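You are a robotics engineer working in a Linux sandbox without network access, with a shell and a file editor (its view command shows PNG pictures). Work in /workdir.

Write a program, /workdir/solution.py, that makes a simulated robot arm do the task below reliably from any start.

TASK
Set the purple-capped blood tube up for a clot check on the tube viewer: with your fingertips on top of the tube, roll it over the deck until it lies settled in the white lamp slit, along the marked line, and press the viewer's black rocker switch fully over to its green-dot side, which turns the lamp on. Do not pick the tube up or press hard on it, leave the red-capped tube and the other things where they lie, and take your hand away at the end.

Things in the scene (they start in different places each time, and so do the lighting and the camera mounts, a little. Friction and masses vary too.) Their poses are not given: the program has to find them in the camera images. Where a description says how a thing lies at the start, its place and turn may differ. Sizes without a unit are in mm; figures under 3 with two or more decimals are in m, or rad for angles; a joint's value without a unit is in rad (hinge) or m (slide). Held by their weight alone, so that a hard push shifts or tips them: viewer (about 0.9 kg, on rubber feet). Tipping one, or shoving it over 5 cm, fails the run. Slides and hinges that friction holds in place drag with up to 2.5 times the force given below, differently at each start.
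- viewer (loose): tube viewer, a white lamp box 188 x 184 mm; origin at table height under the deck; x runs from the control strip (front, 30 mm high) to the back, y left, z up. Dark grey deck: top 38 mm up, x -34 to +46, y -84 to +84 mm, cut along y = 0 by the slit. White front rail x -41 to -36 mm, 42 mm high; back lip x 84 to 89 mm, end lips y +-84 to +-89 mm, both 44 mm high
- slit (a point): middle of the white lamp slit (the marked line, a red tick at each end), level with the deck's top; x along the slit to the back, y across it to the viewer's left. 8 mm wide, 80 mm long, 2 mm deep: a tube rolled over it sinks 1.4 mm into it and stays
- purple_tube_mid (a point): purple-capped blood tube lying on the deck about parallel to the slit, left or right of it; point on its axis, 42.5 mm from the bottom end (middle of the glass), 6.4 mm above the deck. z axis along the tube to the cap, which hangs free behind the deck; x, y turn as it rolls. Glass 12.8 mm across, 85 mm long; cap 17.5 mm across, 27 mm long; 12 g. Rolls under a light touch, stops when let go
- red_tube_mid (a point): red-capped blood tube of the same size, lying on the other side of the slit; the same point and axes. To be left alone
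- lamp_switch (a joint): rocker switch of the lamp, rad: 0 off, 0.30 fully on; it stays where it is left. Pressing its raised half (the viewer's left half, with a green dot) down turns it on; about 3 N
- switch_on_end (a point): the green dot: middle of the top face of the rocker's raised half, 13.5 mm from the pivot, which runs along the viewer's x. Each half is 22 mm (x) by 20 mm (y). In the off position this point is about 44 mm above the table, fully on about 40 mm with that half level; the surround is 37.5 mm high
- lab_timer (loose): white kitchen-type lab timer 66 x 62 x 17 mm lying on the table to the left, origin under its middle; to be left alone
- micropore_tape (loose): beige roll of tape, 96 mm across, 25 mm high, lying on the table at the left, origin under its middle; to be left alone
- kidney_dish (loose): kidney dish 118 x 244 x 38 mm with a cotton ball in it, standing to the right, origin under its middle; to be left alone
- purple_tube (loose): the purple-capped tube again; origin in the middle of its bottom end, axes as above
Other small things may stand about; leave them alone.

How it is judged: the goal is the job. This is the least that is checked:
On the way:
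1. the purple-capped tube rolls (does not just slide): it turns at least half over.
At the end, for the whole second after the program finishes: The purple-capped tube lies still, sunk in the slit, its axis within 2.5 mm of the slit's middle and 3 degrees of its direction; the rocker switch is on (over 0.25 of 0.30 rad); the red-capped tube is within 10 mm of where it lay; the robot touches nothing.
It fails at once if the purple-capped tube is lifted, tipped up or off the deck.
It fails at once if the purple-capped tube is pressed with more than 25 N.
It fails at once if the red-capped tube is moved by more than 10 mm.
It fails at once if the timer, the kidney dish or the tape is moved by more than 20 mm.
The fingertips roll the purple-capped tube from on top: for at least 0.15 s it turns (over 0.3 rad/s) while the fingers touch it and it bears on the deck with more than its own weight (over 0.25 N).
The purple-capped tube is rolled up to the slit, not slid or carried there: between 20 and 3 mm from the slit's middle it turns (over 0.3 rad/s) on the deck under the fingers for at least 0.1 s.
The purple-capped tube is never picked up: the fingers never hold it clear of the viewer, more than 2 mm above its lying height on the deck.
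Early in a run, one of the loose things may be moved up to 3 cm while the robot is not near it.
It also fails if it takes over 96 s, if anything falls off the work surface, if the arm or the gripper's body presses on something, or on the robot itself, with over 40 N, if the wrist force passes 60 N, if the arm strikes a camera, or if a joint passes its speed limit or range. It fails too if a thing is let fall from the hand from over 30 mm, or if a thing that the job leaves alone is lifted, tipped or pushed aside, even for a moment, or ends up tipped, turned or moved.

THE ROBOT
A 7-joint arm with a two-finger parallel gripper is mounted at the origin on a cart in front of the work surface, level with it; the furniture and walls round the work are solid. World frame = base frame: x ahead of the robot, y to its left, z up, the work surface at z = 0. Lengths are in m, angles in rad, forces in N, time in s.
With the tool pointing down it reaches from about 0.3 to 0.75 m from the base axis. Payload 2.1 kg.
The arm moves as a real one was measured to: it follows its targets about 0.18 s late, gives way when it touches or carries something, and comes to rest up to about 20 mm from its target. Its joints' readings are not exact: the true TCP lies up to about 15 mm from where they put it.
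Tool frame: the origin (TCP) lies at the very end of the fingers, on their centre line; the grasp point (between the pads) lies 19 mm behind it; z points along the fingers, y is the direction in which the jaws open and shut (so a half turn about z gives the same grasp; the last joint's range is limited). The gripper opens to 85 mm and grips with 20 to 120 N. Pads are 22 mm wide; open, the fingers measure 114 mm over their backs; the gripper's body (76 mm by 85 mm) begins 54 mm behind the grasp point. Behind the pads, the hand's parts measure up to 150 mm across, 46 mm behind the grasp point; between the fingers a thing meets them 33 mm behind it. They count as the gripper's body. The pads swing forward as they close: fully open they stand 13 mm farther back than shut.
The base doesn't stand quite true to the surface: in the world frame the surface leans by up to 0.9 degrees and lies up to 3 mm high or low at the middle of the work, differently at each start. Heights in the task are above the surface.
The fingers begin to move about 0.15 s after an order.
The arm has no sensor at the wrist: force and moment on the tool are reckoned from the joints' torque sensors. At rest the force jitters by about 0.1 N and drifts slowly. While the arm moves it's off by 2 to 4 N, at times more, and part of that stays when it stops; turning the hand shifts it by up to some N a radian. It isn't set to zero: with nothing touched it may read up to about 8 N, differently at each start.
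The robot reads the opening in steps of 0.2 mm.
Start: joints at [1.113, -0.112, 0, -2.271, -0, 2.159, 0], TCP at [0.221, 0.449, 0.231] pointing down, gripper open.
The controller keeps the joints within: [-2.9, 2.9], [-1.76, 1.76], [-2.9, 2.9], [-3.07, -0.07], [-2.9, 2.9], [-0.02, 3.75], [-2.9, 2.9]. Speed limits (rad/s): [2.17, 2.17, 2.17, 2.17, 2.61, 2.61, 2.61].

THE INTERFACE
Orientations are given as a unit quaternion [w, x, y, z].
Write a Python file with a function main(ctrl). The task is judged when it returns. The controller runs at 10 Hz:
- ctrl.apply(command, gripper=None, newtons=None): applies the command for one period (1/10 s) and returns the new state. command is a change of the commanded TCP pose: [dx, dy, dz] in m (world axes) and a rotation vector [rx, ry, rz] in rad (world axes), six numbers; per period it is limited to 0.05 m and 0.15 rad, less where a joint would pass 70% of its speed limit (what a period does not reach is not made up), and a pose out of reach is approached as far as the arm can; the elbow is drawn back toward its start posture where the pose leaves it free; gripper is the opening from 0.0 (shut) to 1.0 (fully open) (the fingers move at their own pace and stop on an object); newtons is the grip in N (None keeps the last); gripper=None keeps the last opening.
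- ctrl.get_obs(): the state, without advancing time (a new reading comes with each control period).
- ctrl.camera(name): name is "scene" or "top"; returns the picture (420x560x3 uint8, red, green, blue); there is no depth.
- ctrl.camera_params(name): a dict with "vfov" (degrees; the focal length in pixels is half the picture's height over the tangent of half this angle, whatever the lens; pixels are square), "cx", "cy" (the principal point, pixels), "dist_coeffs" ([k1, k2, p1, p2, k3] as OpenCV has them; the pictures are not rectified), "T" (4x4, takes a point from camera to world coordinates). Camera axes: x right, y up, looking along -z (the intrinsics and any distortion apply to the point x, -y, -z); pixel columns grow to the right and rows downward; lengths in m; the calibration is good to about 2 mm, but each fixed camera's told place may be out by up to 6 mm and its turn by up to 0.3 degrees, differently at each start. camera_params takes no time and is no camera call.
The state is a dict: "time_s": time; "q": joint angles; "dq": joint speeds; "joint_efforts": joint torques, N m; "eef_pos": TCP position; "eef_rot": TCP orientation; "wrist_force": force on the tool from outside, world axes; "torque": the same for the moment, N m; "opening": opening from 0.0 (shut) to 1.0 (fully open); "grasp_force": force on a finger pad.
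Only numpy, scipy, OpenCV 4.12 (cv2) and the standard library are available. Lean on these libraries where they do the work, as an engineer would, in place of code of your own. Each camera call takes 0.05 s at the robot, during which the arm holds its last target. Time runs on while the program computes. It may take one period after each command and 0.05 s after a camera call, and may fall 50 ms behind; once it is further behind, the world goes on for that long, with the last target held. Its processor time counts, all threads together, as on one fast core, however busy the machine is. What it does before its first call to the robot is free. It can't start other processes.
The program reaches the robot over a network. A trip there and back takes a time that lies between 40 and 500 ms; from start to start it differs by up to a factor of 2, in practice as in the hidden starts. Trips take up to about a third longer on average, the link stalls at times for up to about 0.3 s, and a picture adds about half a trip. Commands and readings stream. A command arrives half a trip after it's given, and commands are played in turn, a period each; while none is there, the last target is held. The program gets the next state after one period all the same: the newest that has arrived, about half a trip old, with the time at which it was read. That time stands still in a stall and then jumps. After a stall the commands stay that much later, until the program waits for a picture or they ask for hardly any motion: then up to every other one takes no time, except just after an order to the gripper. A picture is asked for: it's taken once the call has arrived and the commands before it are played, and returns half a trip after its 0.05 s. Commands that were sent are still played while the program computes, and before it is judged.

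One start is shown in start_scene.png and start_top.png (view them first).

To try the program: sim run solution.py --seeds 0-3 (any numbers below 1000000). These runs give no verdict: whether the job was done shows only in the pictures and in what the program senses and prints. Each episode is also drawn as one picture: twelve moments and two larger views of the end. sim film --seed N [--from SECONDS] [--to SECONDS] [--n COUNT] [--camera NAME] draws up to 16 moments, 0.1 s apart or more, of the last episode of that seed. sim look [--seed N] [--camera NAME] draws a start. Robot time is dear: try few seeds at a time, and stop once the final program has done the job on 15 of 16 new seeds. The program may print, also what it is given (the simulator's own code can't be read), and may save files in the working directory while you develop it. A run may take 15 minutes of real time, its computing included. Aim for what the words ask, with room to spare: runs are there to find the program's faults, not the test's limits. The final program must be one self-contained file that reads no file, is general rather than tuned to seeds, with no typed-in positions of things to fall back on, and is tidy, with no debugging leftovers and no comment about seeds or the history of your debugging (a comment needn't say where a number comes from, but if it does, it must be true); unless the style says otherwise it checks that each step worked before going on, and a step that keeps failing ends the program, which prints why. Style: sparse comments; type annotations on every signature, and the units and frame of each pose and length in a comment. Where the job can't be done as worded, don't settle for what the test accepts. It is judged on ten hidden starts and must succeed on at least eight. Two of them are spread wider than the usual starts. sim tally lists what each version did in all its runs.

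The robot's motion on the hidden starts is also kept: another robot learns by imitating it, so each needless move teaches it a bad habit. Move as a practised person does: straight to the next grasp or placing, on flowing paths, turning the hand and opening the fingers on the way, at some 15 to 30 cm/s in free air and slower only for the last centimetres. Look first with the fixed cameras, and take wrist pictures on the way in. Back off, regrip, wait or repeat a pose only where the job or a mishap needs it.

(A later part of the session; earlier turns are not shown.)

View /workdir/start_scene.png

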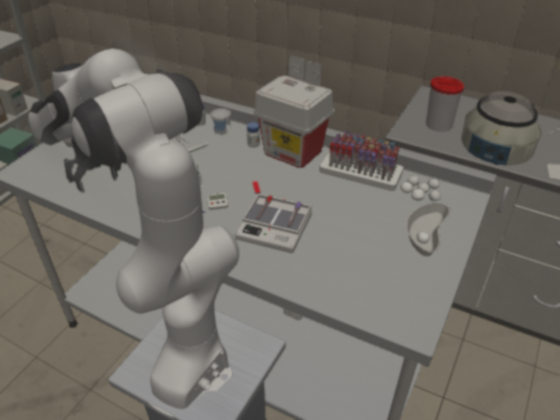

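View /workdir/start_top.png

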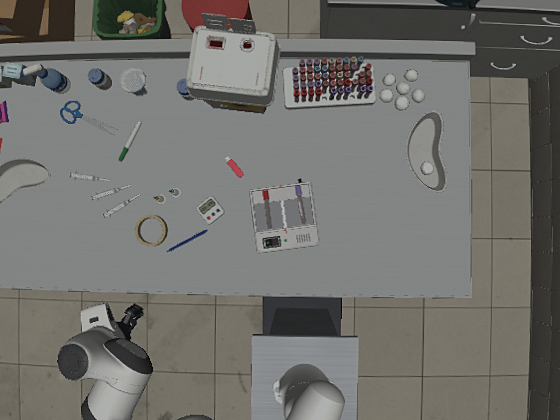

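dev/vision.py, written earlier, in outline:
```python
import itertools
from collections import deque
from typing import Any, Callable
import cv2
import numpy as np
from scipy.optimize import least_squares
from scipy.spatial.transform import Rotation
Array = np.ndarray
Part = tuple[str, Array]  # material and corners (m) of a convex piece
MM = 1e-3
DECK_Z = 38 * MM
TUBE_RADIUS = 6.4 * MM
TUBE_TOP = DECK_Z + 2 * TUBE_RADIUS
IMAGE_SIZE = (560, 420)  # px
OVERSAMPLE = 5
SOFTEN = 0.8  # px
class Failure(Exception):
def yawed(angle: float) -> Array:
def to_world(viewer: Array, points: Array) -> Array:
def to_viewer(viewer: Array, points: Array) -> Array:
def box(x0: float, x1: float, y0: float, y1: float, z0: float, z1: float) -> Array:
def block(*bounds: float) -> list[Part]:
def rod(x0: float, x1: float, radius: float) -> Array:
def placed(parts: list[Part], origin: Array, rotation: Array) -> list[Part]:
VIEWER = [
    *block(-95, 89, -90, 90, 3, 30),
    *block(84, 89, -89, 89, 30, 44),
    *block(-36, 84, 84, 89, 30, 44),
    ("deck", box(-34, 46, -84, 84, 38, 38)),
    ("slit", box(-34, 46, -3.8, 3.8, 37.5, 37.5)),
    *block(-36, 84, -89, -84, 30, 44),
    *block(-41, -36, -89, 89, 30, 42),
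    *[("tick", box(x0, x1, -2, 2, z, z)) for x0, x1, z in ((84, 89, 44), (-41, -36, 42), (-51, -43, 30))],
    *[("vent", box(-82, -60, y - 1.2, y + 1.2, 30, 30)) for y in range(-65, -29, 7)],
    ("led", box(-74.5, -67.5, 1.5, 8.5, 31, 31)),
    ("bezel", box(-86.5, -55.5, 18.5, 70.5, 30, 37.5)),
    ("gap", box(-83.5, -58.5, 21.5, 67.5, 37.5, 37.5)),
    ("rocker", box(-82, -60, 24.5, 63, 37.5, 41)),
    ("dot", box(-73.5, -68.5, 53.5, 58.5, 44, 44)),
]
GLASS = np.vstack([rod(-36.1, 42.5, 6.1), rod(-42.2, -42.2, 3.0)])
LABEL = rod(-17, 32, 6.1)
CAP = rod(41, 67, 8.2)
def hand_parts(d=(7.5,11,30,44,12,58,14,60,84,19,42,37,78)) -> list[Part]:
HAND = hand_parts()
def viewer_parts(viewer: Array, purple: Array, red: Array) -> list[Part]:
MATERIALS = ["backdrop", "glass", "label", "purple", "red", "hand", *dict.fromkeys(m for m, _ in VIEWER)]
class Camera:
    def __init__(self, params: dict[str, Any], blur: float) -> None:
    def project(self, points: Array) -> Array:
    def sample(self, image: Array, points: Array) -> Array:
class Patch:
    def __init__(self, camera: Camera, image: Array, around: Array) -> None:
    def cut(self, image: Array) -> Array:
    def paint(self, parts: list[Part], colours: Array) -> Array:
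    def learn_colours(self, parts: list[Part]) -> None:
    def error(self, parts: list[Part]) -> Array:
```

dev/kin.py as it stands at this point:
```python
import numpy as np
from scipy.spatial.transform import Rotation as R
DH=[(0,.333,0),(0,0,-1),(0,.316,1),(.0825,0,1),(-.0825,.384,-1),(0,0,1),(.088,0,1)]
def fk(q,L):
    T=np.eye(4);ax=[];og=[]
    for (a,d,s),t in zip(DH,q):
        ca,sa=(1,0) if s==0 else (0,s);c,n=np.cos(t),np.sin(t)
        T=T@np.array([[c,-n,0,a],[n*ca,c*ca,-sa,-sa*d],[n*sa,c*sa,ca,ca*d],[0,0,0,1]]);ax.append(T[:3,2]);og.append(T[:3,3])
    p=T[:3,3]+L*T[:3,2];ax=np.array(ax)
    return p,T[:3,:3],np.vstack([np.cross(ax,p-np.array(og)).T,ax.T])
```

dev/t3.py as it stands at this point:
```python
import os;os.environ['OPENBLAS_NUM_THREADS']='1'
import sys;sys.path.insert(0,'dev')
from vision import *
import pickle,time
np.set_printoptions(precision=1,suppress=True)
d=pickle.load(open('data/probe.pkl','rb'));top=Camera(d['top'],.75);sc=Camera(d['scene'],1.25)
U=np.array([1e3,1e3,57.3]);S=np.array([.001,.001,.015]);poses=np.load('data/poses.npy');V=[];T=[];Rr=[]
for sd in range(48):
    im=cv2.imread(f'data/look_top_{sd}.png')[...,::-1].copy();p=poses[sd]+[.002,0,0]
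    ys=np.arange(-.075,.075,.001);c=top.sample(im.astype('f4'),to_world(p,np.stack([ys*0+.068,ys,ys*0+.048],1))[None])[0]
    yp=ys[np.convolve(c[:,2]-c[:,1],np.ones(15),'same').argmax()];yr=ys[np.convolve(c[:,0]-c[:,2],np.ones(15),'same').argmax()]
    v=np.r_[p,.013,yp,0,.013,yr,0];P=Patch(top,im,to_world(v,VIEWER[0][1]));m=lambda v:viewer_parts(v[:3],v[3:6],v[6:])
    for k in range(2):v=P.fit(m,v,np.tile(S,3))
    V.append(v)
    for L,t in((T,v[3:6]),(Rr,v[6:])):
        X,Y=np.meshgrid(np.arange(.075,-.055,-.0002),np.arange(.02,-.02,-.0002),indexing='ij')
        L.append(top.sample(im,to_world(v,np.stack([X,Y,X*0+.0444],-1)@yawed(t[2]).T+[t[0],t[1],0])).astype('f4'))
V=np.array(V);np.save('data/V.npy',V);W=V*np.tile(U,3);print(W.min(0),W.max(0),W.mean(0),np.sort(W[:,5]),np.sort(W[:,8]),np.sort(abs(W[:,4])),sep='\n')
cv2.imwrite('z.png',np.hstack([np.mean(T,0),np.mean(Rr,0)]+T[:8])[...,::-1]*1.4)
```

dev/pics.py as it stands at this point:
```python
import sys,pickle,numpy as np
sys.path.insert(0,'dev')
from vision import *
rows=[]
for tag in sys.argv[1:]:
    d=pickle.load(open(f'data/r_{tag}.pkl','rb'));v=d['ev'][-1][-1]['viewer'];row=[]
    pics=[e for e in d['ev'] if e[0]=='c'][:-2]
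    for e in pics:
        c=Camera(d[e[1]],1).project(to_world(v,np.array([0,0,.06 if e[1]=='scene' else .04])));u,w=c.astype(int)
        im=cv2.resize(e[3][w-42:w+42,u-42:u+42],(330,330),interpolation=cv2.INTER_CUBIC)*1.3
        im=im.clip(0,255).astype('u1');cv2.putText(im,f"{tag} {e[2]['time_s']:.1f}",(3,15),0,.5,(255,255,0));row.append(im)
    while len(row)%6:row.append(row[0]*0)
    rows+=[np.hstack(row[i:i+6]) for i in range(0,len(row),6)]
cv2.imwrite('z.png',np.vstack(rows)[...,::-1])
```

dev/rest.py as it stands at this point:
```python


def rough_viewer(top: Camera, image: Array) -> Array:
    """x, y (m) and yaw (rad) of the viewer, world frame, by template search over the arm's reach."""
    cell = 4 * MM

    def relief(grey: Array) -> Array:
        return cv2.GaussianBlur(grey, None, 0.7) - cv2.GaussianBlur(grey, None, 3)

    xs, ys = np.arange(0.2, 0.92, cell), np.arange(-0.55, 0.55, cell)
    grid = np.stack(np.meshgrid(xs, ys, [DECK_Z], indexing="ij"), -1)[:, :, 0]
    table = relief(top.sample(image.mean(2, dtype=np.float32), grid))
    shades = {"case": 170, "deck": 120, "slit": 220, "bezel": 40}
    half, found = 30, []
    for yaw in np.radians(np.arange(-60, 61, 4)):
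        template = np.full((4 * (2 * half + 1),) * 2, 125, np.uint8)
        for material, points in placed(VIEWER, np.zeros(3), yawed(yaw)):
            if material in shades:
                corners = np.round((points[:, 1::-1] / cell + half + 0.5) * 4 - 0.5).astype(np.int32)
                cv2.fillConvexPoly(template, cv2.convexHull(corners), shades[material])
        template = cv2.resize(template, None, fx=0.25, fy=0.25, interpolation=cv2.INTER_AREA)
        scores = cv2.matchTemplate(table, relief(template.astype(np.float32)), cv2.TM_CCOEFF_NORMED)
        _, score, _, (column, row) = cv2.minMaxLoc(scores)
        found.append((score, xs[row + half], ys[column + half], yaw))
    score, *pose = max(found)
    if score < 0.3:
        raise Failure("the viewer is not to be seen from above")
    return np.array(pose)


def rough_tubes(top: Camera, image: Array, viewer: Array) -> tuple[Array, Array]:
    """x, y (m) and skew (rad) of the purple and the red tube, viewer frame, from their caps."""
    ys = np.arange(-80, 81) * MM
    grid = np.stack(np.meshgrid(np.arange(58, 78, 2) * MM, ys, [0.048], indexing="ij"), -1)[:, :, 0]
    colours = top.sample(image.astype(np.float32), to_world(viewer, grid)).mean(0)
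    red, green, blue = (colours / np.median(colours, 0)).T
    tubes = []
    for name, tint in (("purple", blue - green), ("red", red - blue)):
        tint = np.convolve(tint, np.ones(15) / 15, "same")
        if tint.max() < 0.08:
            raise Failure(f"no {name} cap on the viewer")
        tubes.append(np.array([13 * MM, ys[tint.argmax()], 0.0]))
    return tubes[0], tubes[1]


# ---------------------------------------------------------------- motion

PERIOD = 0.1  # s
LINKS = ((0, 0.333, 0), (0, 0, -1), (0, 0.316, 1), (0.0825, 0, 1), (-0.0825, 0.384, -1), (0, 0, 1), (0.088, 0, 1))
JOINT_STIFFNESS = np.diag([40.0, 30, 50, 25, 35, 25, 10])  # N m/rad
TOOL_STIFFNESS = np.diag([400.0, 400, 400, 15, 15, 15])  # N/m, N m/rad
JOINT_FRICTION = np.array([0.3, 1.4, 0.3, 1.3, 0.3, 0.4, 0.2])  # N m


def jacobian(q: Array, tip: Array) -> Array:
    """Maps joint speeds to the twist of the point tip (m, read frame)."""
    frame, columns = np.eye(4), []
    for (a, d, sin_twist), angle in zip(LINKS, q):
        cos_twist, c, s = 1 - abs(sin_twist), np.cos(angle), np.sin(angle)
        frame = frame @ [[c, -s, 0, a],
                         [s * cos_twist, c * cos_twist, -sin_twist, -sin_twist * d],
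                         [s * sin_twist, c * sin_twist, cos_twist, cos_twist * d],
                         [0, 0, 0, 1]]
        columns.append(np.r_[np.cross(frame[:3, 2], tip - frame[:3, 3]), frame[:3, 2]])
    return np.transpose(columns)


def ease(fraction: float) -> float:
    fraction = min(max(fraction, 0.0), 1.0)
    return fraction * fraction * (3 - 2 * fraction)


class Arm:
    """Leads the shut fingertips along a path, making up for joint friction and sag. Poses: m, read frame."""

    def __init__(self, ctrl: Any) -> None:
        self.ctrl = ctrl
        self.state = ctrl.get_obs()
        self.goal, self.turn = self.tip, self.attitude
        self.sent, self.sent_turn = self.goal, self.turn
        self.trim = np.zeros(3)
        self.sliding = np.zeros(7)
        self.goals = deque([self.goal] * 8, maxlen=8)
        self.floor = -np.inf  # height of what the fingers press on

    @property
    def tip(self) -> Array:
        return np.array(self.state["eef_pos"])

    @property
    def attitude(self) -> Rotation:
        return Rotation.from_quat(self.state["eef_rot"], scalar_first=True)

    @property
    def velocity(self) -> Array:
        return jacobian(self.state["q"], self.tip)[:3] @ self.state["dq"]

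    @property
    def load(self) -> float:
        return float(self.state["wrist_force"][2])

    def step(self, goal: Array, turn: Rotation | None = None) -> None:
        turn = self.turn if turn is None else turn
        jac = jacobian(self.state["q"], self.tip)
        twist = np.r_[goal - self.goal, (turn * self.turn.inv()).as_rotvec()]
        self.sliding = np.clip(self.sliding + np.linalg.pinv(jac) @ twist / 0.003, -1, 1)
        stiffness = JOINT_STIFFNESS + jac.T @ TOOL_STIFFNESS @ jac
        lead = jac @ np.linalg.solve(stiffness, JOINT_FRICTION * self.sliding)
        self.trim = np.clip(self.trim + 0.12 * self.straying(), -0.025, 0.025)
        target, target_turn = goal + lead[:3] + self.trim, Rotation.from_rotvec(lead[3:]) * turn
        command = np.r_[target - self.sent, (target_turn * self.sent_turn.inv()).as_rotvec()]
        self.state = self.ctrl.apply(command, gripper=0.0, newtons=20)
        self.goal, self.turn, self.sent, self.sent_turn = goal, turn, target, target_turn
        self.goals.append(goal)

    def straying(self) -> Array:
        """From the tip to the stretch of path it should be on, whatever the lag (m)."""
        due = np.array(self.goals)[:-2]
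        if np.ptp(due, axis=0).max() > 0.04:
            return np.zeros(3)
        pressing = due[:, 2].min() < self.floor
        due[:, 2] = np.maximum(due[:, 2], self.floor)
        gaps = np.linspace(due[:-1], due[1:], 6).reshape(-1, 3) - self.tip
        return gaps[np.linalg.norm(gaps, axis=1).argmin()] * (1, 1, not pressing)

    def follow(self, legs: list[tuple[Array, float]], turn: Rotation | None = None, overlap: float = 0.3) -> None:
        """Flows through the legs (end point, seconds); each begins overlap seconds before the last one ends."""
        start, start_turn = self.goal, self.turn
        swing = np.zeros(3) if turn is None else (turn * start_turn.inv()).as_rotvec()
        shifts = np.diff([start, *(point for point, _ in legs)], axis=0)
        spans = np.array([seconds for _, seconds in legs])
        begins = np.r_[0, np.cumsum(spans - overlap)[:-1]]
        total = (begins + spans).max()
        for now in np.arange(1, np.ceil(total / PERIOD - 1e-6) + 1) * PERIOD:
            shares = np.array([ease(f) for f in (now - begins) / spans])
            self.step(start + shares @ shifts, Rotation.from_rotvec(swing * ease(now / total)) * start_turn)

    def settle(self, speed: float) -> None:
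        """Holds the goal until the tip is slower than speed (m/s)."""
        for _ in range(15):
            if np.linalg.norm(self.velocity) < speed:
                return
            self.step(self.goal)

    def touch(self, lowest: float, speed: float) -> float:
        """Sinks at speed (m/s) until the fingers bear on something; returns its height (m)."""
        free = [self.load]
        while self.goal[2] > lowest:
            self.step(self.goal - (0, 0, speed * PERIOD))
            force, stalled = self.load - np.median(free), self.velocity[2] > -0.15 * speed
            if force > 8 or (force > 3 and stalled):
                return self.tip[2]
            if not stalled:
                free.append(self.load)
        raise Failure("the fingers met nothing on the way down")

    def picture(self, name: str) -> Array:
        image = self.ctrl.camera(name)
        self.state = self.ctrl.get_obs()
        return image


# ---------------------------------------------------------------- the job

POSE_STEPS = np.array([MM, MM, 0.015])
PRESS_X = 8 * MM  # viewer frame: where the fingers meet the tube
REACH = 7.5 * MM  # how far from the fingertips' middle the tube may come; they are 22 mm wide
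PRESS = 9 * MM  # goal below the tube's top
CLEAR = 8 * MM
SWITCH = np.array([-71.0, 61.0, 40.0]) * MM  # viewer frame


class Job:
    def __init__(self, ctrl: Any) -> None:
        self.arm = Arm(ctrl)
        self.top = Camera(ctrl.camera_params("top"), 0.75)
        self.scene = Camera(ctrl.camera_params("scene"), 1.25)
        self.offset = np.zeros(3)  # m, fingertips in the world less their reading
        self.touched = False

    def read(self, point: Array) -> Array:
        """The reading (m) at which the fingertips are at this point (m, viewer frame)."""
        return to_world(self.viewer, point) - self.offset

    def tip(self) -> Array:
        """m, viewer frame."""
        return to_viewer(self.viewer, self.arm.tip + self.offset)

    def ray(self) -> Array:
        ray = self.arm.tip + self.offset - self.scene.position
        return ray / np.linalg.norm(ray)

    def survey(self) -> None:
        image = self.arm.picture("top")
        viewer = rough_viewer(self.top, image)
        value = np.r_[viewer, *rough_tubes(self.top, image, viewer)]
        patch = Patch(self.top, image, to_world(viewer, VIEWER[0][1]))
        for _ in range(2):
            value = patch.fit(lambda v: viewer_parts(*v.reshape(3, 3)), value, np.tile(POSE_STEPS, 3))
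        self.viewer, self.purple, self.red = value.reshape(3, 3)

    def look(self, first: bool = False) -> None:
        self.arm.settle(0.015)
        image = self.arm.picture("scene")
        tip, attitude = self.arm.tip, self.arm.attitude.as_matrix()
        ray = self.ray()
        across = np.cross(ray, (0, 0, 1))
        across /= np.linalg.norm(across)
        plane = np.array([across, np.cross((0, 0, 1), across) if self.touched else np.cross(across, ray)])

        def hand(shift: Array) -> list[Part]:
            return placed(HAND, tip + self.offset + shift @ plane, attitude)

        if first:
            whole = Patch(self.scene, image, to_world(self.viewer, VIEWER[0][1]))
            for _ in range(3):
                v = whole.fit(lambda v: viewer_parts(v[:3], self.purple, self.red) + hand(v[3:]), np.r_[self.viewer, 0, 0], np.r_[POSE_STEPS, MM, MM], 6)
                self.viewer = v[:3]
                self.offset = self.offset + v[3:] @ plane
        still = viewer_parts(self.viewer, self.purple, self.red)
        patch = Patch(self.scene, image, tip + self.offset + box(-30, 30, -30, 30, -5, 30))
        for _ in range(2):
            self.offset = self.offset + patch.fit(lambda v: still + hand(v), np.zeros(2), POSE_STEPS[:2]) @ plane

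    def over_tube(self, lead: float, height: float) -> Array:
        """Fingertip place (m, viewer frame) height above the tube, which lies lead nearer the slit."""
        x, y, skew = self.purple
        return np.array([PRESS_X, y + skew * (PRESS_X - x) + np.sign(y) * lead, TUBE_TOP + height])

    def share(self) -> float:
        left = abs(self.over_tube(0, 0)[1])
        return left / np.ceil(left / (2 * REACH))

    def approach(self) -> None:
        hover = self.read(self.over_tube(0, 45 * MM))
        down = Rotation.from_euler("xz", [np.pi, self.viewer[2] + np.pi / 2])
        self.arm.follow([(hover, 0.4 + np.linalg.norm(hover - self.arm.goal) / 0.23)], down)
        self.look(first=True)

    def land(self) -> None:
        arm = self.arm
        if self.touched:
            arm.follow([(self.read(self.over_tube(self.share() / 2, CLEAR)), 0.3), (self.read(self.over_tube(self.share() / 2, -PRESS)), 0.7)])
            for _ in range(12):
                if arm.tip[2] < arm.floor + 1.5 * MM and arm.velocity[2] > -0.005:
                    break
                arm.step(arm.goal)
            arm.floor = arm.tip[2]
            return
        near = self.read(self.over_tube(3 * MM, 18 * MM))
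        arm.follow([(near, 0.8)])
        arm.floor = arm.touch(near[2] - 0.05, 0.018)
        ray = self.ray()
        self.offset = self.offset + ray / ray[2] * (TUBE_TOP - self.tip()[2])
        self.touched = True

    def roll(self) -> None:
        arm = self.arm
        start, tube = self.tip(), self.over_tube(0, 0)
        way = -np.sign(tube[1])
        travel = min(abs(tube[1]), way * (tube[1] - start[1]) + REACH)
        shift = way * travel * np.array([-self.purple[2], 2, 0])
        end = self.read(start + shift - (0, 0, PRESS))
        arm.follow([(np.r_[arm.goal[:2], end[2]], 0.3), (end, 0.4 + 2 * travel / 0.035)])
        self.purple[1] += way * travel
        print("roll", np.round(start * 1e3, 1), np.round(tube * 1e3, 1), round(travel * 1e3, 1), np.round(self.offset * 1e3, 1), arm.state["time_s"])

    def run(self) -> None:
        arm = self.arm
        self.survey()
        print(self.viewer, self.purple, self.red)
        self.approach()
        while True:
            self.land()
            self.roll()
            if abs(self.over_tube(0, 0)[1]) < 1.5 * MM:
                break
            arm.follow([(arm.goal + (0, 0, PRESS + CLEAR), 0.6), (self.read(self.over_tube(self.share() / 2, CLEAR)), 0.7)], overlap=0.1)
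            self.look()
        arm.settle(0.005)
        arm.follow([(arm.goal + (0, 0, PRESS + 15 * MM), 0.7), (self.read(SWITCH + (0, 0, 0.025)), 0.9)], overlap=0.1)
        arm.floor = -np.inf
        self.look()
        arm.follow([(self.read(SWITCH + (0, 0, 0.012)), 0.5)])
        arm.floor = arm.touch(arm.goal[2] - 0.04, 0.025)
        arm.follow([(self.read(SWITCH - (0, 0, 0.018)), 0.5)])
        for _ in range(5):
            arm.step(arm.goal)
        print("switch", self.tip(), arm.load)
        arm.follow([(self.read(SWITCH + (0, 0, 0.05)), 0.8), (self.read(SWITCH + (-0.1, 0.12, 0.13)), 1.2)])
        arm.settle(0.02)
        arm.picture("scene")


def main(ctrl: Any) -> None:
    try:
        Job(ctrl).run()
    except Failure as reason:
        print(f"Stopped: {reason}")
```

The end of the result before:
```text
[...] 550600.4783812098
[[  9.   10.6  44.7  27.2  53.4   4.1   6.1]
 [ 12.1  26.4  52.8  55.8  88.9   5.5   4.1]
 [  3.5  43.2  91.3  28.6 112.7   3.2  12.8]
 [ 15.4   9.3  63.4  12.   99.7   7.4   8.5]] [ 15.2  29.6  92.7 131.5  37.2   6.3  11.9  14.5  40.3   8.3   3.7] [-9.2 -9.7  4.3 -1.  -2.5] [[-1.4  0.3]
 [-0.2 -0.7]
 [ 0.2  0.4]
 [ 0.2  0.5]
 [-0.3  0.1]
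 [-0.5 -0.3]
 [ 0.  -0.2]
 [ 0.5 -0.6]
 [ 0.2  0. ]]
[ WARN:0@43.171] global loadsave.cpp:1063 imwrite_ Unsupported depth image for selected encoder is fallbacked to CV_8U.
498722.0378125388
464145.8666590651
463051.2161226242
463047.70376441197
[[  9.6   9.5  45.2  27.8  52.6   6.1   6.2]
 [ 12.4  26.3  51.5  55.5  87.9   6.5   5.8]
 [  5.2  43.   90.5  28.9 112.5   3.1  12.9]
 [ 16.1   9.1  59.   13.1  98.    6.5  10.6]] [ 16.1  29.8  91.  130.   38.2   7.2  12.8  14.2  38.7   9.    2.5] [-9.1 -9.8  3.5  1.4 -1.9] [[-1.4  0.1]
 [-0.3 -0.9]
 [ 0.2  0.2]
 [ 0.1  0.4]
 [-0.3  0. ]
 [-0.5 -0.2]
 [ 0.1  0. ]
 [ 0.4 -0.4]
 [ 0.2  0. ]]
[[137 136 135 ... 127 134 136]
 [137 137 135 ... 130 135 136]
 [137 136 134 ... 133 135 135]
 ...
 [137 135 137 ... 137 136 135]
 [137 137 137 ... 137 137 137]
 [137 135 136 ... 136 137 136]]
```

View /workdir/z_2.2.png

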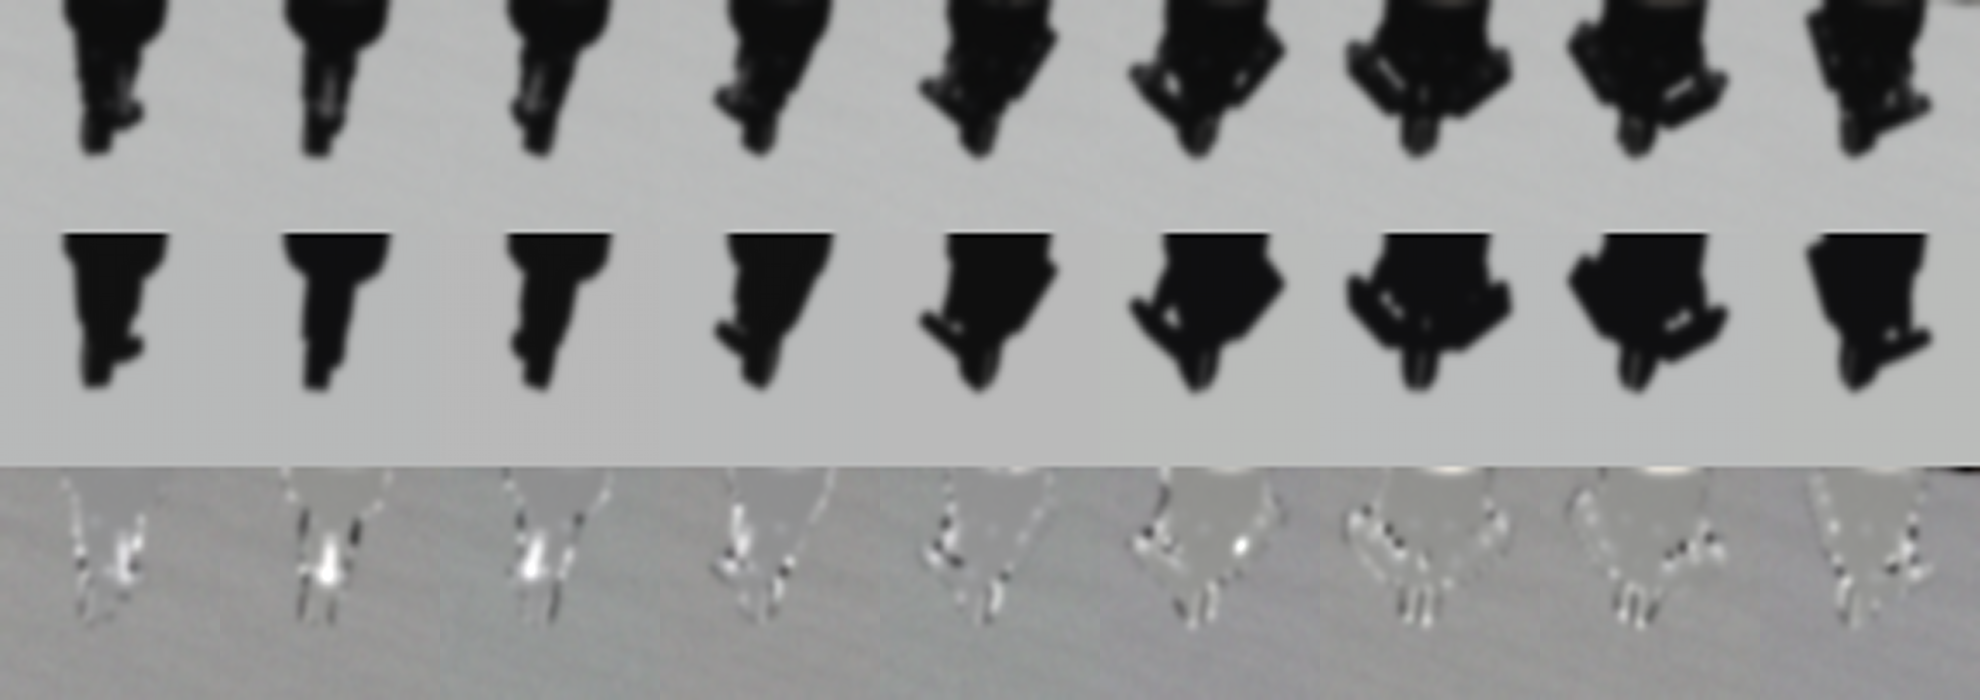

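```bash
cd /workdir; python3 -c "
import pickle,numpy as np
d=pickle.load(open('data/cal.pkl','rb'));np.set_printoptions(linewidth=220,threshold=99999)
import sys;sys.path.insert(0,'dev')
from vision import *
c=Camera(d['scene'],1)
im,o=d['P'][1];u,w=c.project(o['eef_pos']).astype(int);a=im[w-34:w+10,u-14:u+22,1];print(a[::2]);print(np.round(((136.-a)/(136-41))[-16:,4:22].sum(1)*((o['eef_pos']-c.position)@c.axes)[2]/c.focal*1e3,1))"
```

```text
[[135 127 105  73  49  42  42  42  39  42  41  41  43  41  42  43  44  45  43  45  45  47  46  43  44  42  40  39  40  41  48  72 107 127 134 136]
 [134 126 103  72  48  42  40  40  41  42  42  41  41  41  41  42  42  40  40  41  40  41  40  40  40  42  41  40  40  40  52  85 118 133 135 135]
 [136 132 118  91  61  44  41  41  42  42  42  41  42  41  41  41  41  39  41  41  40  40  42  41  39  40  40  41  39  43  62  95 123 134 136 136]
 [136 136 132 121  99  71  50  44  41  41  41  40  42  41  41  41  42  42  41  41  42  41  42  40  40  40  40  41  40  53  83 115 132 136 136 137]
 [136 137 137 134 129 113  92  70  51  42  41  41  42  41  41  42  42  40  41  41  41  40  41  41  41  40  42  46  64  91 115 131 135 136 136 136]
 [137 137 137 137 136 135 130 115  85  56  44  43  41  41  41  41  42  42  40  41  42  42  44  44  51  65  80  98 117 129 134 135 137 136 136 135]
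 [136 137 136 136 136 136 134 121  92  64  53  47  44  43  43  40  42  41  41  41  43  49  64  88 110 123 130 133 136 136 137 136 135 136 136 136]
 [136 137 136 136 136 135 130 112  83  60  51  48  44  43  42  41  41  42  43  45  49  57  78 108 128 135 135 136 136 136 137 136 136 136 137 136]
 [137 136 137 137 137 135 130 111  80  54  43  43  44  48  52  54  53  50  45  44  45  52  82 115 131 136 136 137 137 137 136 136 137 136 137 136]
 [136 136 136 136 136 136 130 112  80  53  42  41  47  54  63  68  66  58  49  44  46  60  91 121 134 136 137 137 136 136 137 137 137 136 137 137]
 [137 136 136 136 135 136 129 111  80  54  44  43  46  60  76  83  78  64  49  48  64  95 120 132 136 137 137 137 136 136 136 137 136 137 136 136]
 [136 136 136 135 136 134 126 104  73  50  45  45  50  66  81  89  83  66  49  50  80 114 130 136 136 136 137 136 136 137 137 136 137 137 136 136]
 [137 136 137 136 136 135 127 106  76  53  46  50  58  72  85  88  82  66  49  56  88 119 133 136 137 136 136 136 136 136 136 136 137 137 137 137]
 [137 136 138 137 136 136 133 123  97  71  66  73  78  86  90  90  83  70  64  78 106 127 135 135 136 135 136 136 137 136 136 136 137 136 137 137]
 [137 137 137 137 137 137 135 125  96  68  58  62  75  89  95  92  82  72  73  94 120 132 135 136 135 136 137 136 136 136 136 135 136 136 136 136]
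 [137 137 136 136 136 136 135 124  95  62  49  48  55  62  67  68  64  57  63  91 120 133 136 136 136 136 136 136 136 136 136 136 136 136 136 136]
 [136 137 136 137 137 137 134 121  91  60  45  43  46  46  49  46  47  55  82 113 130 136 137 137 136 136 137 136 136 136 136 136 136 136 136 137]
 [137 137 137 137 137 136 131 114  88  64  49  44  44  45  49  62  79  97 118 132 136 137 137 137 136 138 137 137 136 137 137 137 136 137 137 136]
 [136 136 137 137 137 136 129 111  86  64  48  45  44  47  61  89 117 132 135 136 137 137 136 137 137 137 137 138 137 137 137 137 137 137 137 136]
 [137 137 137 137 137 136 129 113  88  65  51  48  49  53  71  99 124 134 137 137 138 136 137 136 136 137 136 137 137 137 137 137 136 138 137 137]
 [137 136 136 137 136 136 135 129 119 108 101  97  96  98 107 121 131 135 137 137 137 138 137 137 137 137 137 137 137 137 136 136 136 136 136 138]
 [137 137 136 136 137 137 136 136 135 136 135 135 135 135 136 136 137 136 136 136 137 135 136 137 136 136 136 137 137 137 137 137 137 137 137 137]]
[20.4 22.6 25.5 27.1 26.8 25.6 22.7 20.1 19.  18.4 17.4 13.9  7.2  2.   0.1 -0.4]
```

```bash
cd /workdir; cat > dev/armsim.py <<'E'
import os;os.environ['OPENBLAS_NUM_THREADS']='1'
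import numpy as np,pickle
from scipy.spatial.transform import Rotation as R
DH=[(0,.333,0),(0,0,-1),(0,.316,1),(.0825,0,1),(-.0825,.384,-1),(0,0,1),(.088,0,1)]
MS=[4.97,.65,3.23,3.59,1.23,1.67,1.9];CM=np.array([[0,0,-.05],[0,-.03,0],[.028,.039,-.067],[-.053,.104,.027],[-.012,.041,-.038],[.06,-.014,-.01],[0,0,.13]]);IN=[.02,.02,.03,.025,.025,.004,.008]
Q0=np.array([1.113,-.112,0,-2.271,0,2.159,0])
def kin(q,mass=False):
    T=np.eye(4);F=[]
    for (a,d,s),t in zip(DH,q):
        ca=1-abs(s);c,n=np.cos(t),np.sin(t)
        T=T@np.array([[c,-n,0,a],[n*ca,c*ca,-s,-s*d],[n*s,c*s,ca,ca*d],[0,0,0,1]]);F.append(T)
    F=np.array(F);ax=F[:,:3,2];og=F[:,:3,3];p=og[6]+.2804*ax[6]
    J=np.vstack([np.cross(ax,p-og).T,ax.T])
    if not mass:return p,T[:3,:3],J
    M=np.zeros((7,7))
    for i in range(7):
        Jv=np.cross(ax[:i+1],og[i]+F[i,:3,:3]@CM[i]-og[:i+1]);M[:i+1,:i+1]+=MS[i]*Jv@Jv.T+IN[i]*ax[:i+1]@ax[:i+1].T
    return p,T[:3,:3],J,M
def ik(q,p,r,g=.03):
    _,_,J=kin(q);q=q+g*(np.eye(7)-np.linalg.pinv(J)@J)@(Q0-q)
    for _ in range(3):
        a,b,J=kin(q);q=q+np.linalg.pinv(J)@np.r_[p-a,R.from_matrix(r@b.T).as_rotvec()]
    return q
Kq=np.array([40,30,50,25,35,25,10.]);Dq=np.array([4,6,5,5,3,2,1.])
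def mats(q,P):
    p,r,J,M=kin(q,True);Jx=J.copy();Jx[:3]+=np.cross(J[3:].T,-P['L']*r[:,2]).T
    K=np.diag(Kq)+Jx.T@np.diag([P['kx']]*3+[15]*3)@Jx;D=P['d']*(np.diag(Dq)+Jx.T@np.diag([37]*3+[2]*3)@Jx)
    return p,J,K,D,M+P['arm']*np.eye(7)
def advance(q,v,fr,qd,K,D,Ai,M,P,h,ext=0):
    w=Ai@(M@v+h*(K@(qd-q)+P['b']+ext+fr));B=Ai*h;f=P['f']
    for _ in range(3):
        for j in range(7):
            n=min(max(fr[j]-w[j]/B[j,j],-f[j]),f[j]);dn=n-fr[j]
            if dn:w+=B[j]*dn;fr[j]=n
    return q+h*w,w
def load(tag):
    d=pickle.load(open(f'data/r_{tag}.pkl' if tag!='probe' else 'data/probe.pkl','rb'))
    if tag=='probe':
        ev=[];pp,pr=None,None;last=0
        for t,p,r,o in d['log']:
            if pp is None:pp=d['pics'][0][4]['eef_pos'];pr=R.from_quat(d['pics'][0][4]['eef_rot'],scalar_first=True)
            r=R.from_quat(r)
            if o['time_s']-last>.8:ev.append(('c',))
            last=o['time_s'];ev.append(('a',np.r_[p-pp,(r*pr.inv()).as_rotvec()],o));pp,pr=p,r
    else:ev=d['ev']
    segs=[[]]
    for e in ev:
        if e[0]=='c':segs.append([])
        else:segs[-1].append(e)
    p,r,_=kin(Q0);q=Q0;T=[];QD=[];O=[]
    for s in segs:
        if not s:continue
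        t=np.array([e[2]['time_s'] for e in s]);k=np.arange(len(s))*.1;t0=np.percentile(t-k,70)
        for e,kk in zip(s,k):
            p=p+e[1][:3];r=R.from_rotvec(e[1][3:]).as_matrix()@r;q=ik(q,p,r);T.append(t0+kk);QD.append(q);O.append(e[2])
    return np.array(T),np.array(QD),O
def replay(L,P,tend,h=.02):
    T,QD,O=L;q=O[0]['q'].copy();v=np.zeros(7);fr=np.zeros(7);ts=np.arange(T[0],tend,h)
    tt=np.repeat(T+P['delay'],2);tt[1::2]+=.0999;qq=np.repeat(np.vstack([Q0,QD]),2,0)[1:-1]
    qd=np.array([np.interp(ts,tt,qq[:,j]) for j in range(7)]).T;out=[]
    for i in range(len(ts)):
        if i%8==0:_,J,K,D,M=mats(q,P);Ai=np.linalg.inv(M+h*D)
        q,v=advance(q,v,fr,qd[i],K,D,Ai,M,P,h);out.append(q)
    out=np.array(out);to=np.array([o['time_s'] for o in O]);m=to<tend
    return to[m],np.array([np.interp(to[m],ts+h,out[:,j]) for j in range(7)]).T,np.array([o['q'] for o in O])[m]
def unpack(x):return dict(f=np.abs(x[:7]),b=x[7:14],delay=x[14],d=x[15],arm=abs(x[16]),L=x[17],kx=x[18]*400)
if __name__=='__main__':
    import sys
    from scipy.optimize import least_squares
    np.set_printoptions(precision=2,suppress=True,linewidth=200)
    L=load(sys.argv[1]);tend=float(sys.argv[2])
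    x0=np.r_[.6,1.6,.7,1.4,.7,.5,.5,np.zeros(7),.2,1,.1,.1,1];sg=np.r_[np.ones(14)*.5,.1,.3,.2,.1,.3]
    Js=[kin(o['q'])[2]*np.array([1,1,1,.2,.2,.2])[:,None] for o in L[2]]
    def err(u):
        t,a,b=replay(L,unpack(x0+u*sg),tend);sp=np.linalg.norm(np.gradient(b,axis=0),axis=1)
        return np.r_[np.concatenate([np.r_[J@e,.05*e]*1e3/(1+s*100) for J,e,s in zip(Js,a-b,sp)]),u*2]
    def jac(u):
        e=err(u);return np.transpose([(err(u+h)-e)/.05 for h in np.eye(19)*.05])
    r=least_squares(err,np.zeros(19),jac,loss='soft_l1',max_nfev=15);P=unpack(x0+r.x*sg);print(P,np.sqrt((r.fun[:-19].reshape(-1,13)**2).mean(0)))
    pickle.dump(P,open(f'data/P_{sys.argv[1]}.pkl','wb'))
E
python3 dev/armsim.py probe 21.5 & python3 dev/armsim.py a_7 11.5; wait
```

```text
{'f': array([0.06, 1.18, 0.06, 0.89, 0.38, 0.59, 0.45]), 'b': array([-2.49,  1.18,  4.58, -0.87, -1.64, -0.03,  0.37]), 'delay': np.float64(0.37021806554977854), 'd': np.float64(1.2678768538155956), 'arm': np.float64(0.033835546676188766), 'L': np.float64(0.09917078889877325), 'kx': np.float64(335.26976597522423)} [0.56 0.53 1.71 0.65 1.13 0.53 1.13 0.17 1.22 0.05 0.67 0.14 0.36]
{'f': array([0.07, 0.7 , 0.14, 1.03, 0.07, 0.79, 0.46]), 'b': array([-6.51, -0.11, 10.59, -0.3 , -3.57,  0.16,  0.74]), 'delay': np.float64(0.27266401064985696), 'd': np.float64(1.7020686807404588), 'arm': np.float64(0.055265833225393836), 'L': np.float64(0.01585848899325605), 'kx': np.float64(368.5429666126671)} [0.6  0.75 0.51 1.31 2.18 0.53 2.1  0.05 2.31 0.07 1.12 0.07 0.71]
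```

```bash
cd /workdir; python3 -c "
import sys;sys.path.insert(0,'dev')
import armsim as A,numpy as np
np.set_printoptions(precision=1,suppress=True,linewidth=200)
ik=A.ik
for tag in('probe','a_7'):
  for g in(.03,.04,.05,.06):
    A.ik=lambda q,p,r:ik(q,p,r,g);T,Q,O=A.load(tag);I=[10,20,30,36,44,55,70,90,110]
    print(g,np.degrees(Q[I,2]))
  t=[o['time_s'] for o in O];print('  m',np.degrees(np.interp(T[I]+.5,t,[o['q'][2] for o in O])))
"
```

```text
0.03 [-10.8 -35.6 -34.6 -30.3 -26.5 -22.7 -19.6 -18.  -16.2]
0.04 [-10.8 -35.6 -33.5 -28.5 -24.3 -20.5 -17.9 -17.  -15.6]
0.05 [-10.8 -35.6 -32.6 -27.  -22.6 -19.1 -17.  -16.5 -15.3]
0.06 [-10.8 -35.5 -31.7 -25.6 -21.3 -18.1 -16.4 -16.4 -15.1]
  m [ -9.3 -26.1 -25.  -19.4 -14.3  -8.9  -5.2  -3.   -1.8]
0.03 [-12.9 -20.9 -16.9 -15.2 -13.  -10.4  -9.2  -7.9  -6. ]
0.04 [-12.9 -20.5 -15.7 -13.8 -11.5  -9.   -8.1  -7.2  -5.5]
0.05 [-12.9 -20.1 -14.7 -12.7 -10.4  -8.1  -7.4  -6.9  -5.2]
0.06 [-12.9 -19.7 -13.8 -11.8  -9.7  -7.4  -7.1  -6.8  -5. ]
  m [ -9.3 -16.9 -12.2  -9.   -6.6  -4.3  -2.8  -1.7  -1.1]
```

```bash
cd /workdir; sed -i 's/@(Q0-q)$/@((Q0-q)*[0,0,1,0,0,0,0])/' dev/armsim.py; python3 -c "
import sys;sys.path.insert(0,'dev')
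import armsim as A,numpy as np
np.set_printoptions(precision=1,suppress=True,linewidth=200)
ik=A.ik
for tag in('probe','a_7'):
  for g in(.08,.1,.12,.15):
    A.ik=lambda q,p,r:ik(q,p,r,g);T,Q,O=A.load(tag);I=[10,20,30,36,44,55,70,90,110]
    print(g,np.degrees(Q[I,2]))
  t=[o['time_s'] for o in O];print('  m',np.degrees(np.interp(T[I]+.5,t,[o['q'][2] for o in O])))
"; sed -i 's/g=.03/g=.1/' dev/armsim.py;python3 dev/armsim.py probe 21.5 & python3 dev/armsim.py a_7 11.5; wait
```

```text
0.08 [ -9.6 -27.1 -23.  -18.6 -14.1  -9.3  -5.4  -3.   -1.4]
0.1 [ -9.3 -25.4 -20.2 -15.5 -11.   -6.5  -3.3  -1.6  -0.6]
0.12 [ -9.1 -23.8 -17.8 -13.   -8.5  -4.5  -2.   -0.9  -0.3]
0.15 [ -8.7 -21.7 -14.8 -10.   -5.9  -2.5  -0.9  -0.4  -0.1]
  m [ -9.3 -26.1 -25.  -19.4 -14.3  -8.9  -5.2  -3.   -1.8]
0.08 [-11.3 -15.6 -11.1  -9.   -6.8  -4.6  -3.2  -1.5  -0.7]
0.1 [-10.9 -14.3  -9.3  -7.2  -5.1  -3.1  -2.   -0.8  -0.2]
0.12 [-10.6 -13.1  -7.9  -5.8  -3.8  -2.1  -1.2  -0.4  -0. ]
0.15 [-10.1 -11.5  -6.1  -4.1  -2.5  -1.2  -0.6  -0.1   0.1]
  m [ -9.3 -16.9 -12.2  -9.   -6.6  -4.3  -2.8  -1.7  -1.1]
{'f': array([0.93, 1.19, 0.67, 0.96, 0.69, 0.53, 0.5 ]), 'b': array([ 0.33,  1.76,  0.15, -1.1 ,  0.31, -0.17, -0.04]), 'delay': np.float64(0.3799766952759813), 'd': np.float64(1.186710883575547), 'arm': np.float64(0.1595352365575827), 'L': np.float64(0.17289283823445006), 'kx': np.float64(394.59737178615694)} [0.42 0.41 1.72 0.13 0.11 0.18 0.16 0.17 0.16 0.05 0.1  0.15 0.07]
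{'f': array([0.98, 1.17, 0.62, 1.14, 0.69, 0.55, 0.55]), 'b': array([ 0.52,  1.81, -0.27, -0.95,  0.39, -0.15, -0.07]), 'delay': np.float64(0.3334141913714159), 'd': np.float64(0.9873668809868972), 'arm': np.float64(0.18068848129980214), 'L': np.float64(0.1867379951953526), 'kx': np.float64(375.1261205446669)} [0.24 0.39 0.19 0.09 0.06 0.12 0.25 0.03 0.25 0.04 0.14 0.01 0.09]
```

```bash
cd /workdir; sed -i 's/g=.1)/g=.085)/' dev/armsim.py
cat > dev/arm.py <<'E'
from vision import *
from armsim import kin
PERIOD=.1
JOINT_STIFFNESS = np.diag([40.0, 30, 50, 25, 35, 25, 10])
TOOL_STIFFNESS = np.diag([400.0, 400, 400, 15, 15, 15])
JOINT_FRICTION = np.array([0.95, 1.18, 0.65, 1.05, 0.69, 0.54, 0.52])
JOINT_SAG=np.array([.4,1.8,0,-1,.35,-.15,-.05])
exec(open('dev/rest.py').read().split('JOINT_FRICTION =')[0].split('PERIOD = 0.1  # s')[1])
exec('def jacobian'+open('dev/rest.py').read().split('def jacobian')[1].split('# ------')[0])
C=dict(ff=.9,eps=.002,gi=.06,gs=.3,null=1,rot=1,back=.7,roll=.035,clip=.003,skip=2)
def step(self, goal, turn=None):
    turn = self.turn if turn is None else turn
    q=self.state['q'];jac = jacobian(q, self.tip);inv=np.linalg.pinv(jac)
    flange=jacobian(q,self.tip-self.attitude.apply([0,0,.173]))
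    twist = np.r_[goal - self.goal, (turn * self.turn.inv()).as_rotvec()]
    stray=self.straying().clip(-C['clip'],C['clip'])
    drift=-.085*q[2]*(np.eye(7)-inv@jac)[2]*C['null']
    self.sliding = np.clip(self.sliding + (inv @ (twist+C['gs']*np.r_[stray,0,0,0])+drift) / C['eps'], -1, 1)
    stiffness = JOINT_STIFFNESS + flange.T @ TOOL_STIFFNESS @ flange
    lead = jac @ np.linalg.solve(stiffness, C['ff']*JOINT_FRICTION * self.sliding-JOINT_SAG)
    self.trim = np.clip(self.trim + C['gi'] * stray, -0.025, 0.025)
    target, target_turn = goal + lead[:3] + self.trim, Rotation.from_rotvec(lead[3:]) * turn
    command = np.r_[target - self.sent, (target_turn * self.sent_turn.inv()).as_rotvec()]
    self.state = self.ctrl.apply(command, gripper=0.0, newtons=20)
    self.goal, self.turn, self.sent, self.sent_turn = goal, turn, target, target_turn
    self.goals.append(goal)
Arm.step=step
E
cat > dev/tune.py <<'E'
import sys;sys.path.insert(0,'dev')
from armsim import *
import arm as A
from arm import *
from multiprocessing import Pool
class Fake:
    def __init__(s,rng):
        s.P=dict(f=np.array([.95,1.18,.65,1.05,.69,.54,.52])*rng.uniform(.85,1.15,7),b=np.array([.4,1.8,0,-1,.35,-.15,-.05])*rng.uniform(.7,1.3,7),d=1.05,arm=.17,L=.175,kx=390)
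        s.q=Q0.copy();s.v=np.zeros(7);s.fr=np.zeros(7);s.p,s.r,_=kin(Q0);s.qd=[Q0]*5;s.H=[];s.up=rng.integers(1,3);s.dn=rng.integers(1,3);s.F=0;s.floor=.0508
        for _ in range(4):s.tick()
    def tick(s):
        h=.0125;p,J,K,D,M=mats(s.q,s.P);q0=s.q;a,b=s.qd[-2-s.up],s.qd[-1-s.up];Fs=[]
        for i in range(8):
            z=p[2]+J[2]@(s.q-q0);c=z<s.floor;F=8000*(s.floor-z)*c
            Dc=D+c*150*np.outer(J[2],J[2]);v=J[:2]@s.v
            s.q,s.v=advance(s.q,s.v,s.fr,a+(b-a)*(i+1)/8,K,Dc,np.linalg.inv(M+h*Dc),M,s.P,h,J[2]*F-J[:2].T@(.08*F*v/(np.linalg.norm(v)+.003)));Fs.append(F)
        p,r,_=kin(s.q);s.H.append(dict(q=s.q,dq=s.v,eef_pos=p,eef_rot=R.from_matrix(r).as_quat(scalar_first=True),wrist_force=[0,0,np.mean(Fs)]))
    def get_obs(s):return s.H[-1-s.dn]
    def apply(s,c,**k):
        s.p=s.p+c[:3];s.r=R.from_rotvec(c[3:]).as_matrix()@s.r;s.qd.append(ik(s.qd[-1],s.p,s.r));s.tick();return s.get_obs()
    def camera(s,n):
        for _ in range(s.up+s.dn+2):s.qd.append(s.qd[-1]);s.tick()
def trial(a):
    sd,c=a;A.C.update(c);c=A.C;rng=np.random.default_rng(sd);f=Fake(rng);arm=Arm(f)
    V=np.array([rng.uniform(.46,.68),rng.uniform(-.2,.2),rng.uniform(-.4,.4)]);side=rng.choice([-1,1]);W=lambda y,z:to_world(V,np.array([0,side*y,.0508+z]))
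    arm.follow([(W(.055,.045),3.2)],Rotation.from_euler('xz',[np.pi,V[2]+np.pi/2]));arm.settle(.015);arm.picture('')
    y=.05;out=[];sh=rng.normal(0,.006,3)*[1,1,0];W0=W;W=lambda y,z:W0(y,z)+sh
    for k in range(3):
        n=len(f.H)
        if k==0:arm.follow([(W(y+.007,.018),.8)]);arm.floor=arm.touch(0,.018)
        else:
            arm.follow([(W(y+.007,.008),.3),(W(y+.007,-.011),.8)])
            for _ in range(12):
                if arm.tip[2]<arm.floor+.0015 and arm.velocity[2]>-.005:break
                arm.step(arm.goal)
        n1=len(f.H);e=W(y-.021,-.011);e[2]=min(e[2],arm.goal[2]);arm.follow([(e,.4+.028/c['roll'])]);n2=len(f.H)
        arm.follow([(W(y-.021,.008),.6),(W(y-.007,.008),c['back'])],overlap=.1);arm.settle(.015);arm.picture('')
        P=to_viewer(V,np.array([h['eef_pos']-sh for h in f.H[n:]]))*[1e3,side*1e3,1e3];F=np.array([h['wrist_force'][2] for h in f.H[n:]]);I=np.where(P[:,2]<51)[0]
        out.append([P[I[0],1]-(y+.007)*1e3,P[I[-1],1]-(y-.021)*1e3,np.ptp(P[I,0]),P[I[-1],0]-P[I[0],0],F[n1-n+2:n2-n+2].min(),F.max(),(len(f.H)-n)/10,P[-1,1]-(y-.007)*1e3]);y-=.014
    return out
if __name__=='__main__':
    np.set_printoptions(precision=1,suppress=True,linewidth=200)
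    base=dict(A.C)
    with Pool(4) as p:
        for c in eval(sys.argv[1]):
            o=np.array(p.map(trial,[(s,{**base,**c}) for s in range(20)]));a=o.reshape(-1,8);b=o[:,1:].reshape(-1,8);rms=lambda x:np.sqrt((x**2).mean(0))
            print(c,'land0 %.1f'%rms(o[:,0,0]),'land %.1f/%.1f'%(rms(b[:,0]),abs(b[:,0]).max()),'end %.1f %.1f/%.1f'%(a[:,1].mean(),rms(a[:,1]),abs(a[:,1]).max()),'axial %.1f/%.1f'%(rms(a[:,2]),a[:,2].max()),'F %.1f..%.1f'%(a[:,4].min(),a[:,5].max()),'T %.1f'%b[:,6].mean(),flush=True)
E
time python3 dev/tune.py "[{},dict(gs=0),dict(gi=0),dict(gi=.12),dict(gi=.03),dict(ff=.75),dict(ff=1),dict(eps=.001),dict(eps=.004),dict(null=0),dict(back=1.),dict(gs=.1),dict(roll=.025)]"
```

```text
{} land0 0.2 land 0.5/1.1 end 0.5 0.9/2.0 axial 5.3/8.6 F 4.0..9.3 T 4.2
{'gs': 0} land0 0.2 land 0.5/1.1 end 0.4 0.8/2.1 axial 5.1/8.1 F 4.3..9.3 T 4.3
{'gi': 0} land0 0.5 land 0.7/1.4 end 1.1 1.4/3.5 axial 5.1/9.1 F 2.4..9.5 T 4.3
{'gi': 0.12} land0 0.2 land 0.5/1.3 end 0.4 0.8/2.0 axial 6.1/8.4 F 4.2..9.7 T 4.3
{'gi': 0.03} land0 0.3 land 0.4/0.9 end 0.8 1.1/2.5 axial 4.9/8.5 F 4.1..9.1 T 4.2
{'ff': 0.75} land0 0.3 land 0.6/1.4 end 1.1 1.4/3.0 axial 5.6/9.4 F 3.7..8.9 T 4.2
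{'ff': 1} land0 0.3 land 0.5/1.1 end 0.2 0.8/1.9 axial 4.9/7.8 F 3.0..9.1 T 4.3
{'eps': 0.001} land0 0.2 land 0.6/1.2 end 0.7 1.0/2.1 axial 5.0/7.8 F 3.8..8.9 T 4.3
{'eps': 0.004} land0 0.2 land 0.4/1.2 end 0.6 0.9/2.0 axial 5.3/8.1 F 4.3..9.2 T 4.2
{'null': 0} land0 0.9 land 0.9/2.3 end -0.5 2.0/4.1 axial 5.3/8.5 F 4.2..9.2 T 4.3
{'back': 1.0} land0 0.2 land 0.6/1.7 end 0.7 0.9/2.1 axial 5.3/8.6 F 3.7..9.3 T 4.4
{'gs': 0.1} land0 0.2 land 0.5/1.0 end 0.4 0.8/1.8 axial 4.9/7.7 F 4.4..8.8 T 4.3
{'roll': 0.025} land0 0.2 land 0.6/1.4 end 0.7 0.9/2.0 axial 5.3/8.3 F 3.9..9.2 T 4.7

real	0m49.123s
user	2m44.460s
sys	0m0.166s
```

```bash
cd /workdir; python3 - <<'E'
s=open('dev/arm.py').read()
s=s.replace("twist = np.r_[goal - self.goal,","free=np.maximum(goal,(-9,-9,self.floor));push=(free[2]-goal[2])*C['k']\n    twist = np.r_[free - np.maximum(self.goal,(-9,-9,self.floor)),")
s=s.replace("self.sliding-JOINT_SAG)","self.sliding-JOINT_SAG-jac[2]*push)").replace("goal + lead[:3]","free + lead[:3]").replace("skip=2","k=550").replace("gs=.3","gs=.1").replace("ff=.9","ff=.95")
open('dev/arm.py','w').write(s)
E
python3 dev/tune.py "[{},dict(gs=0),dict(gi=0),dict(gi=.1),dict(gi=.03),dict(ff=.85),dict(ff=1),dict(eps=.001),dict(eps=.004),dict(roll=.025),dict(roll=.05)]"
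```

```text
{} land0 0.2 land 0.5/1.3 end 0.1 0.6/1.4 axial 2.8/4.8 F 4.8..10.3 T 4.3
{'gs': 0} land0 0.2 land 0.5/1.4 end 0.1 0.6/1.5 axial 3.6/9.4 F 4.6..11.1 T 4.3
{'gi': 0} land0 0.4 land 0.7/1.5 end 0.6 0.8/1.5 axial 2.5/5.3 F 4.3..10.7 T 4.3
{'gi': 0.1} land0 0.2 land 0.5/1.5 end 0.0 0.7/2.2 axial 3.3/6.1 F 4.9..10.5 T 4.3
{'gi': 0.03} land0 0.3 land 0.5/1.1 end 0.3 0.6/1.2 axial 2.7/6.0 F 4.6..11.0 T 4.3
{'ff': 0.85} land0 0.2 land 0.6/1.4 end 0.5 0.7/1.5 axial 3.4/7.1 F 4.6..11.1 T 4.3
{'ff': 1} land0 0.2 land 0.6/1.8 end -0.1 0.7/1.8 axial 2.8/6.0 F 4.8..10.6 T 4.3
{'eps': 0.001} land0 0.2 land 0.5/1.5 end 0.2 0.7/1.8 axial 3.0/6.6 F 4.7..10.2 T 4.3
{'eps': 0.004} land0 0.2 land 0.6/1.1 end 0.1 0.5/1.3 axial 3.2/6.0 F 4.9..10.7 T 4.2
{'roll': 0.025} land0 0.2 land 0.5/1.3 end 0.3 0.6/1.5 axial 2.9/5.0 F 4.8..10.2 T 4.7
{'roll': 0.05} land0 0.2 land 0.5/1.3 end -0.2 0.8/2.3 axial 2.8/4.9 F 4.7..10.4 T 4.1
```

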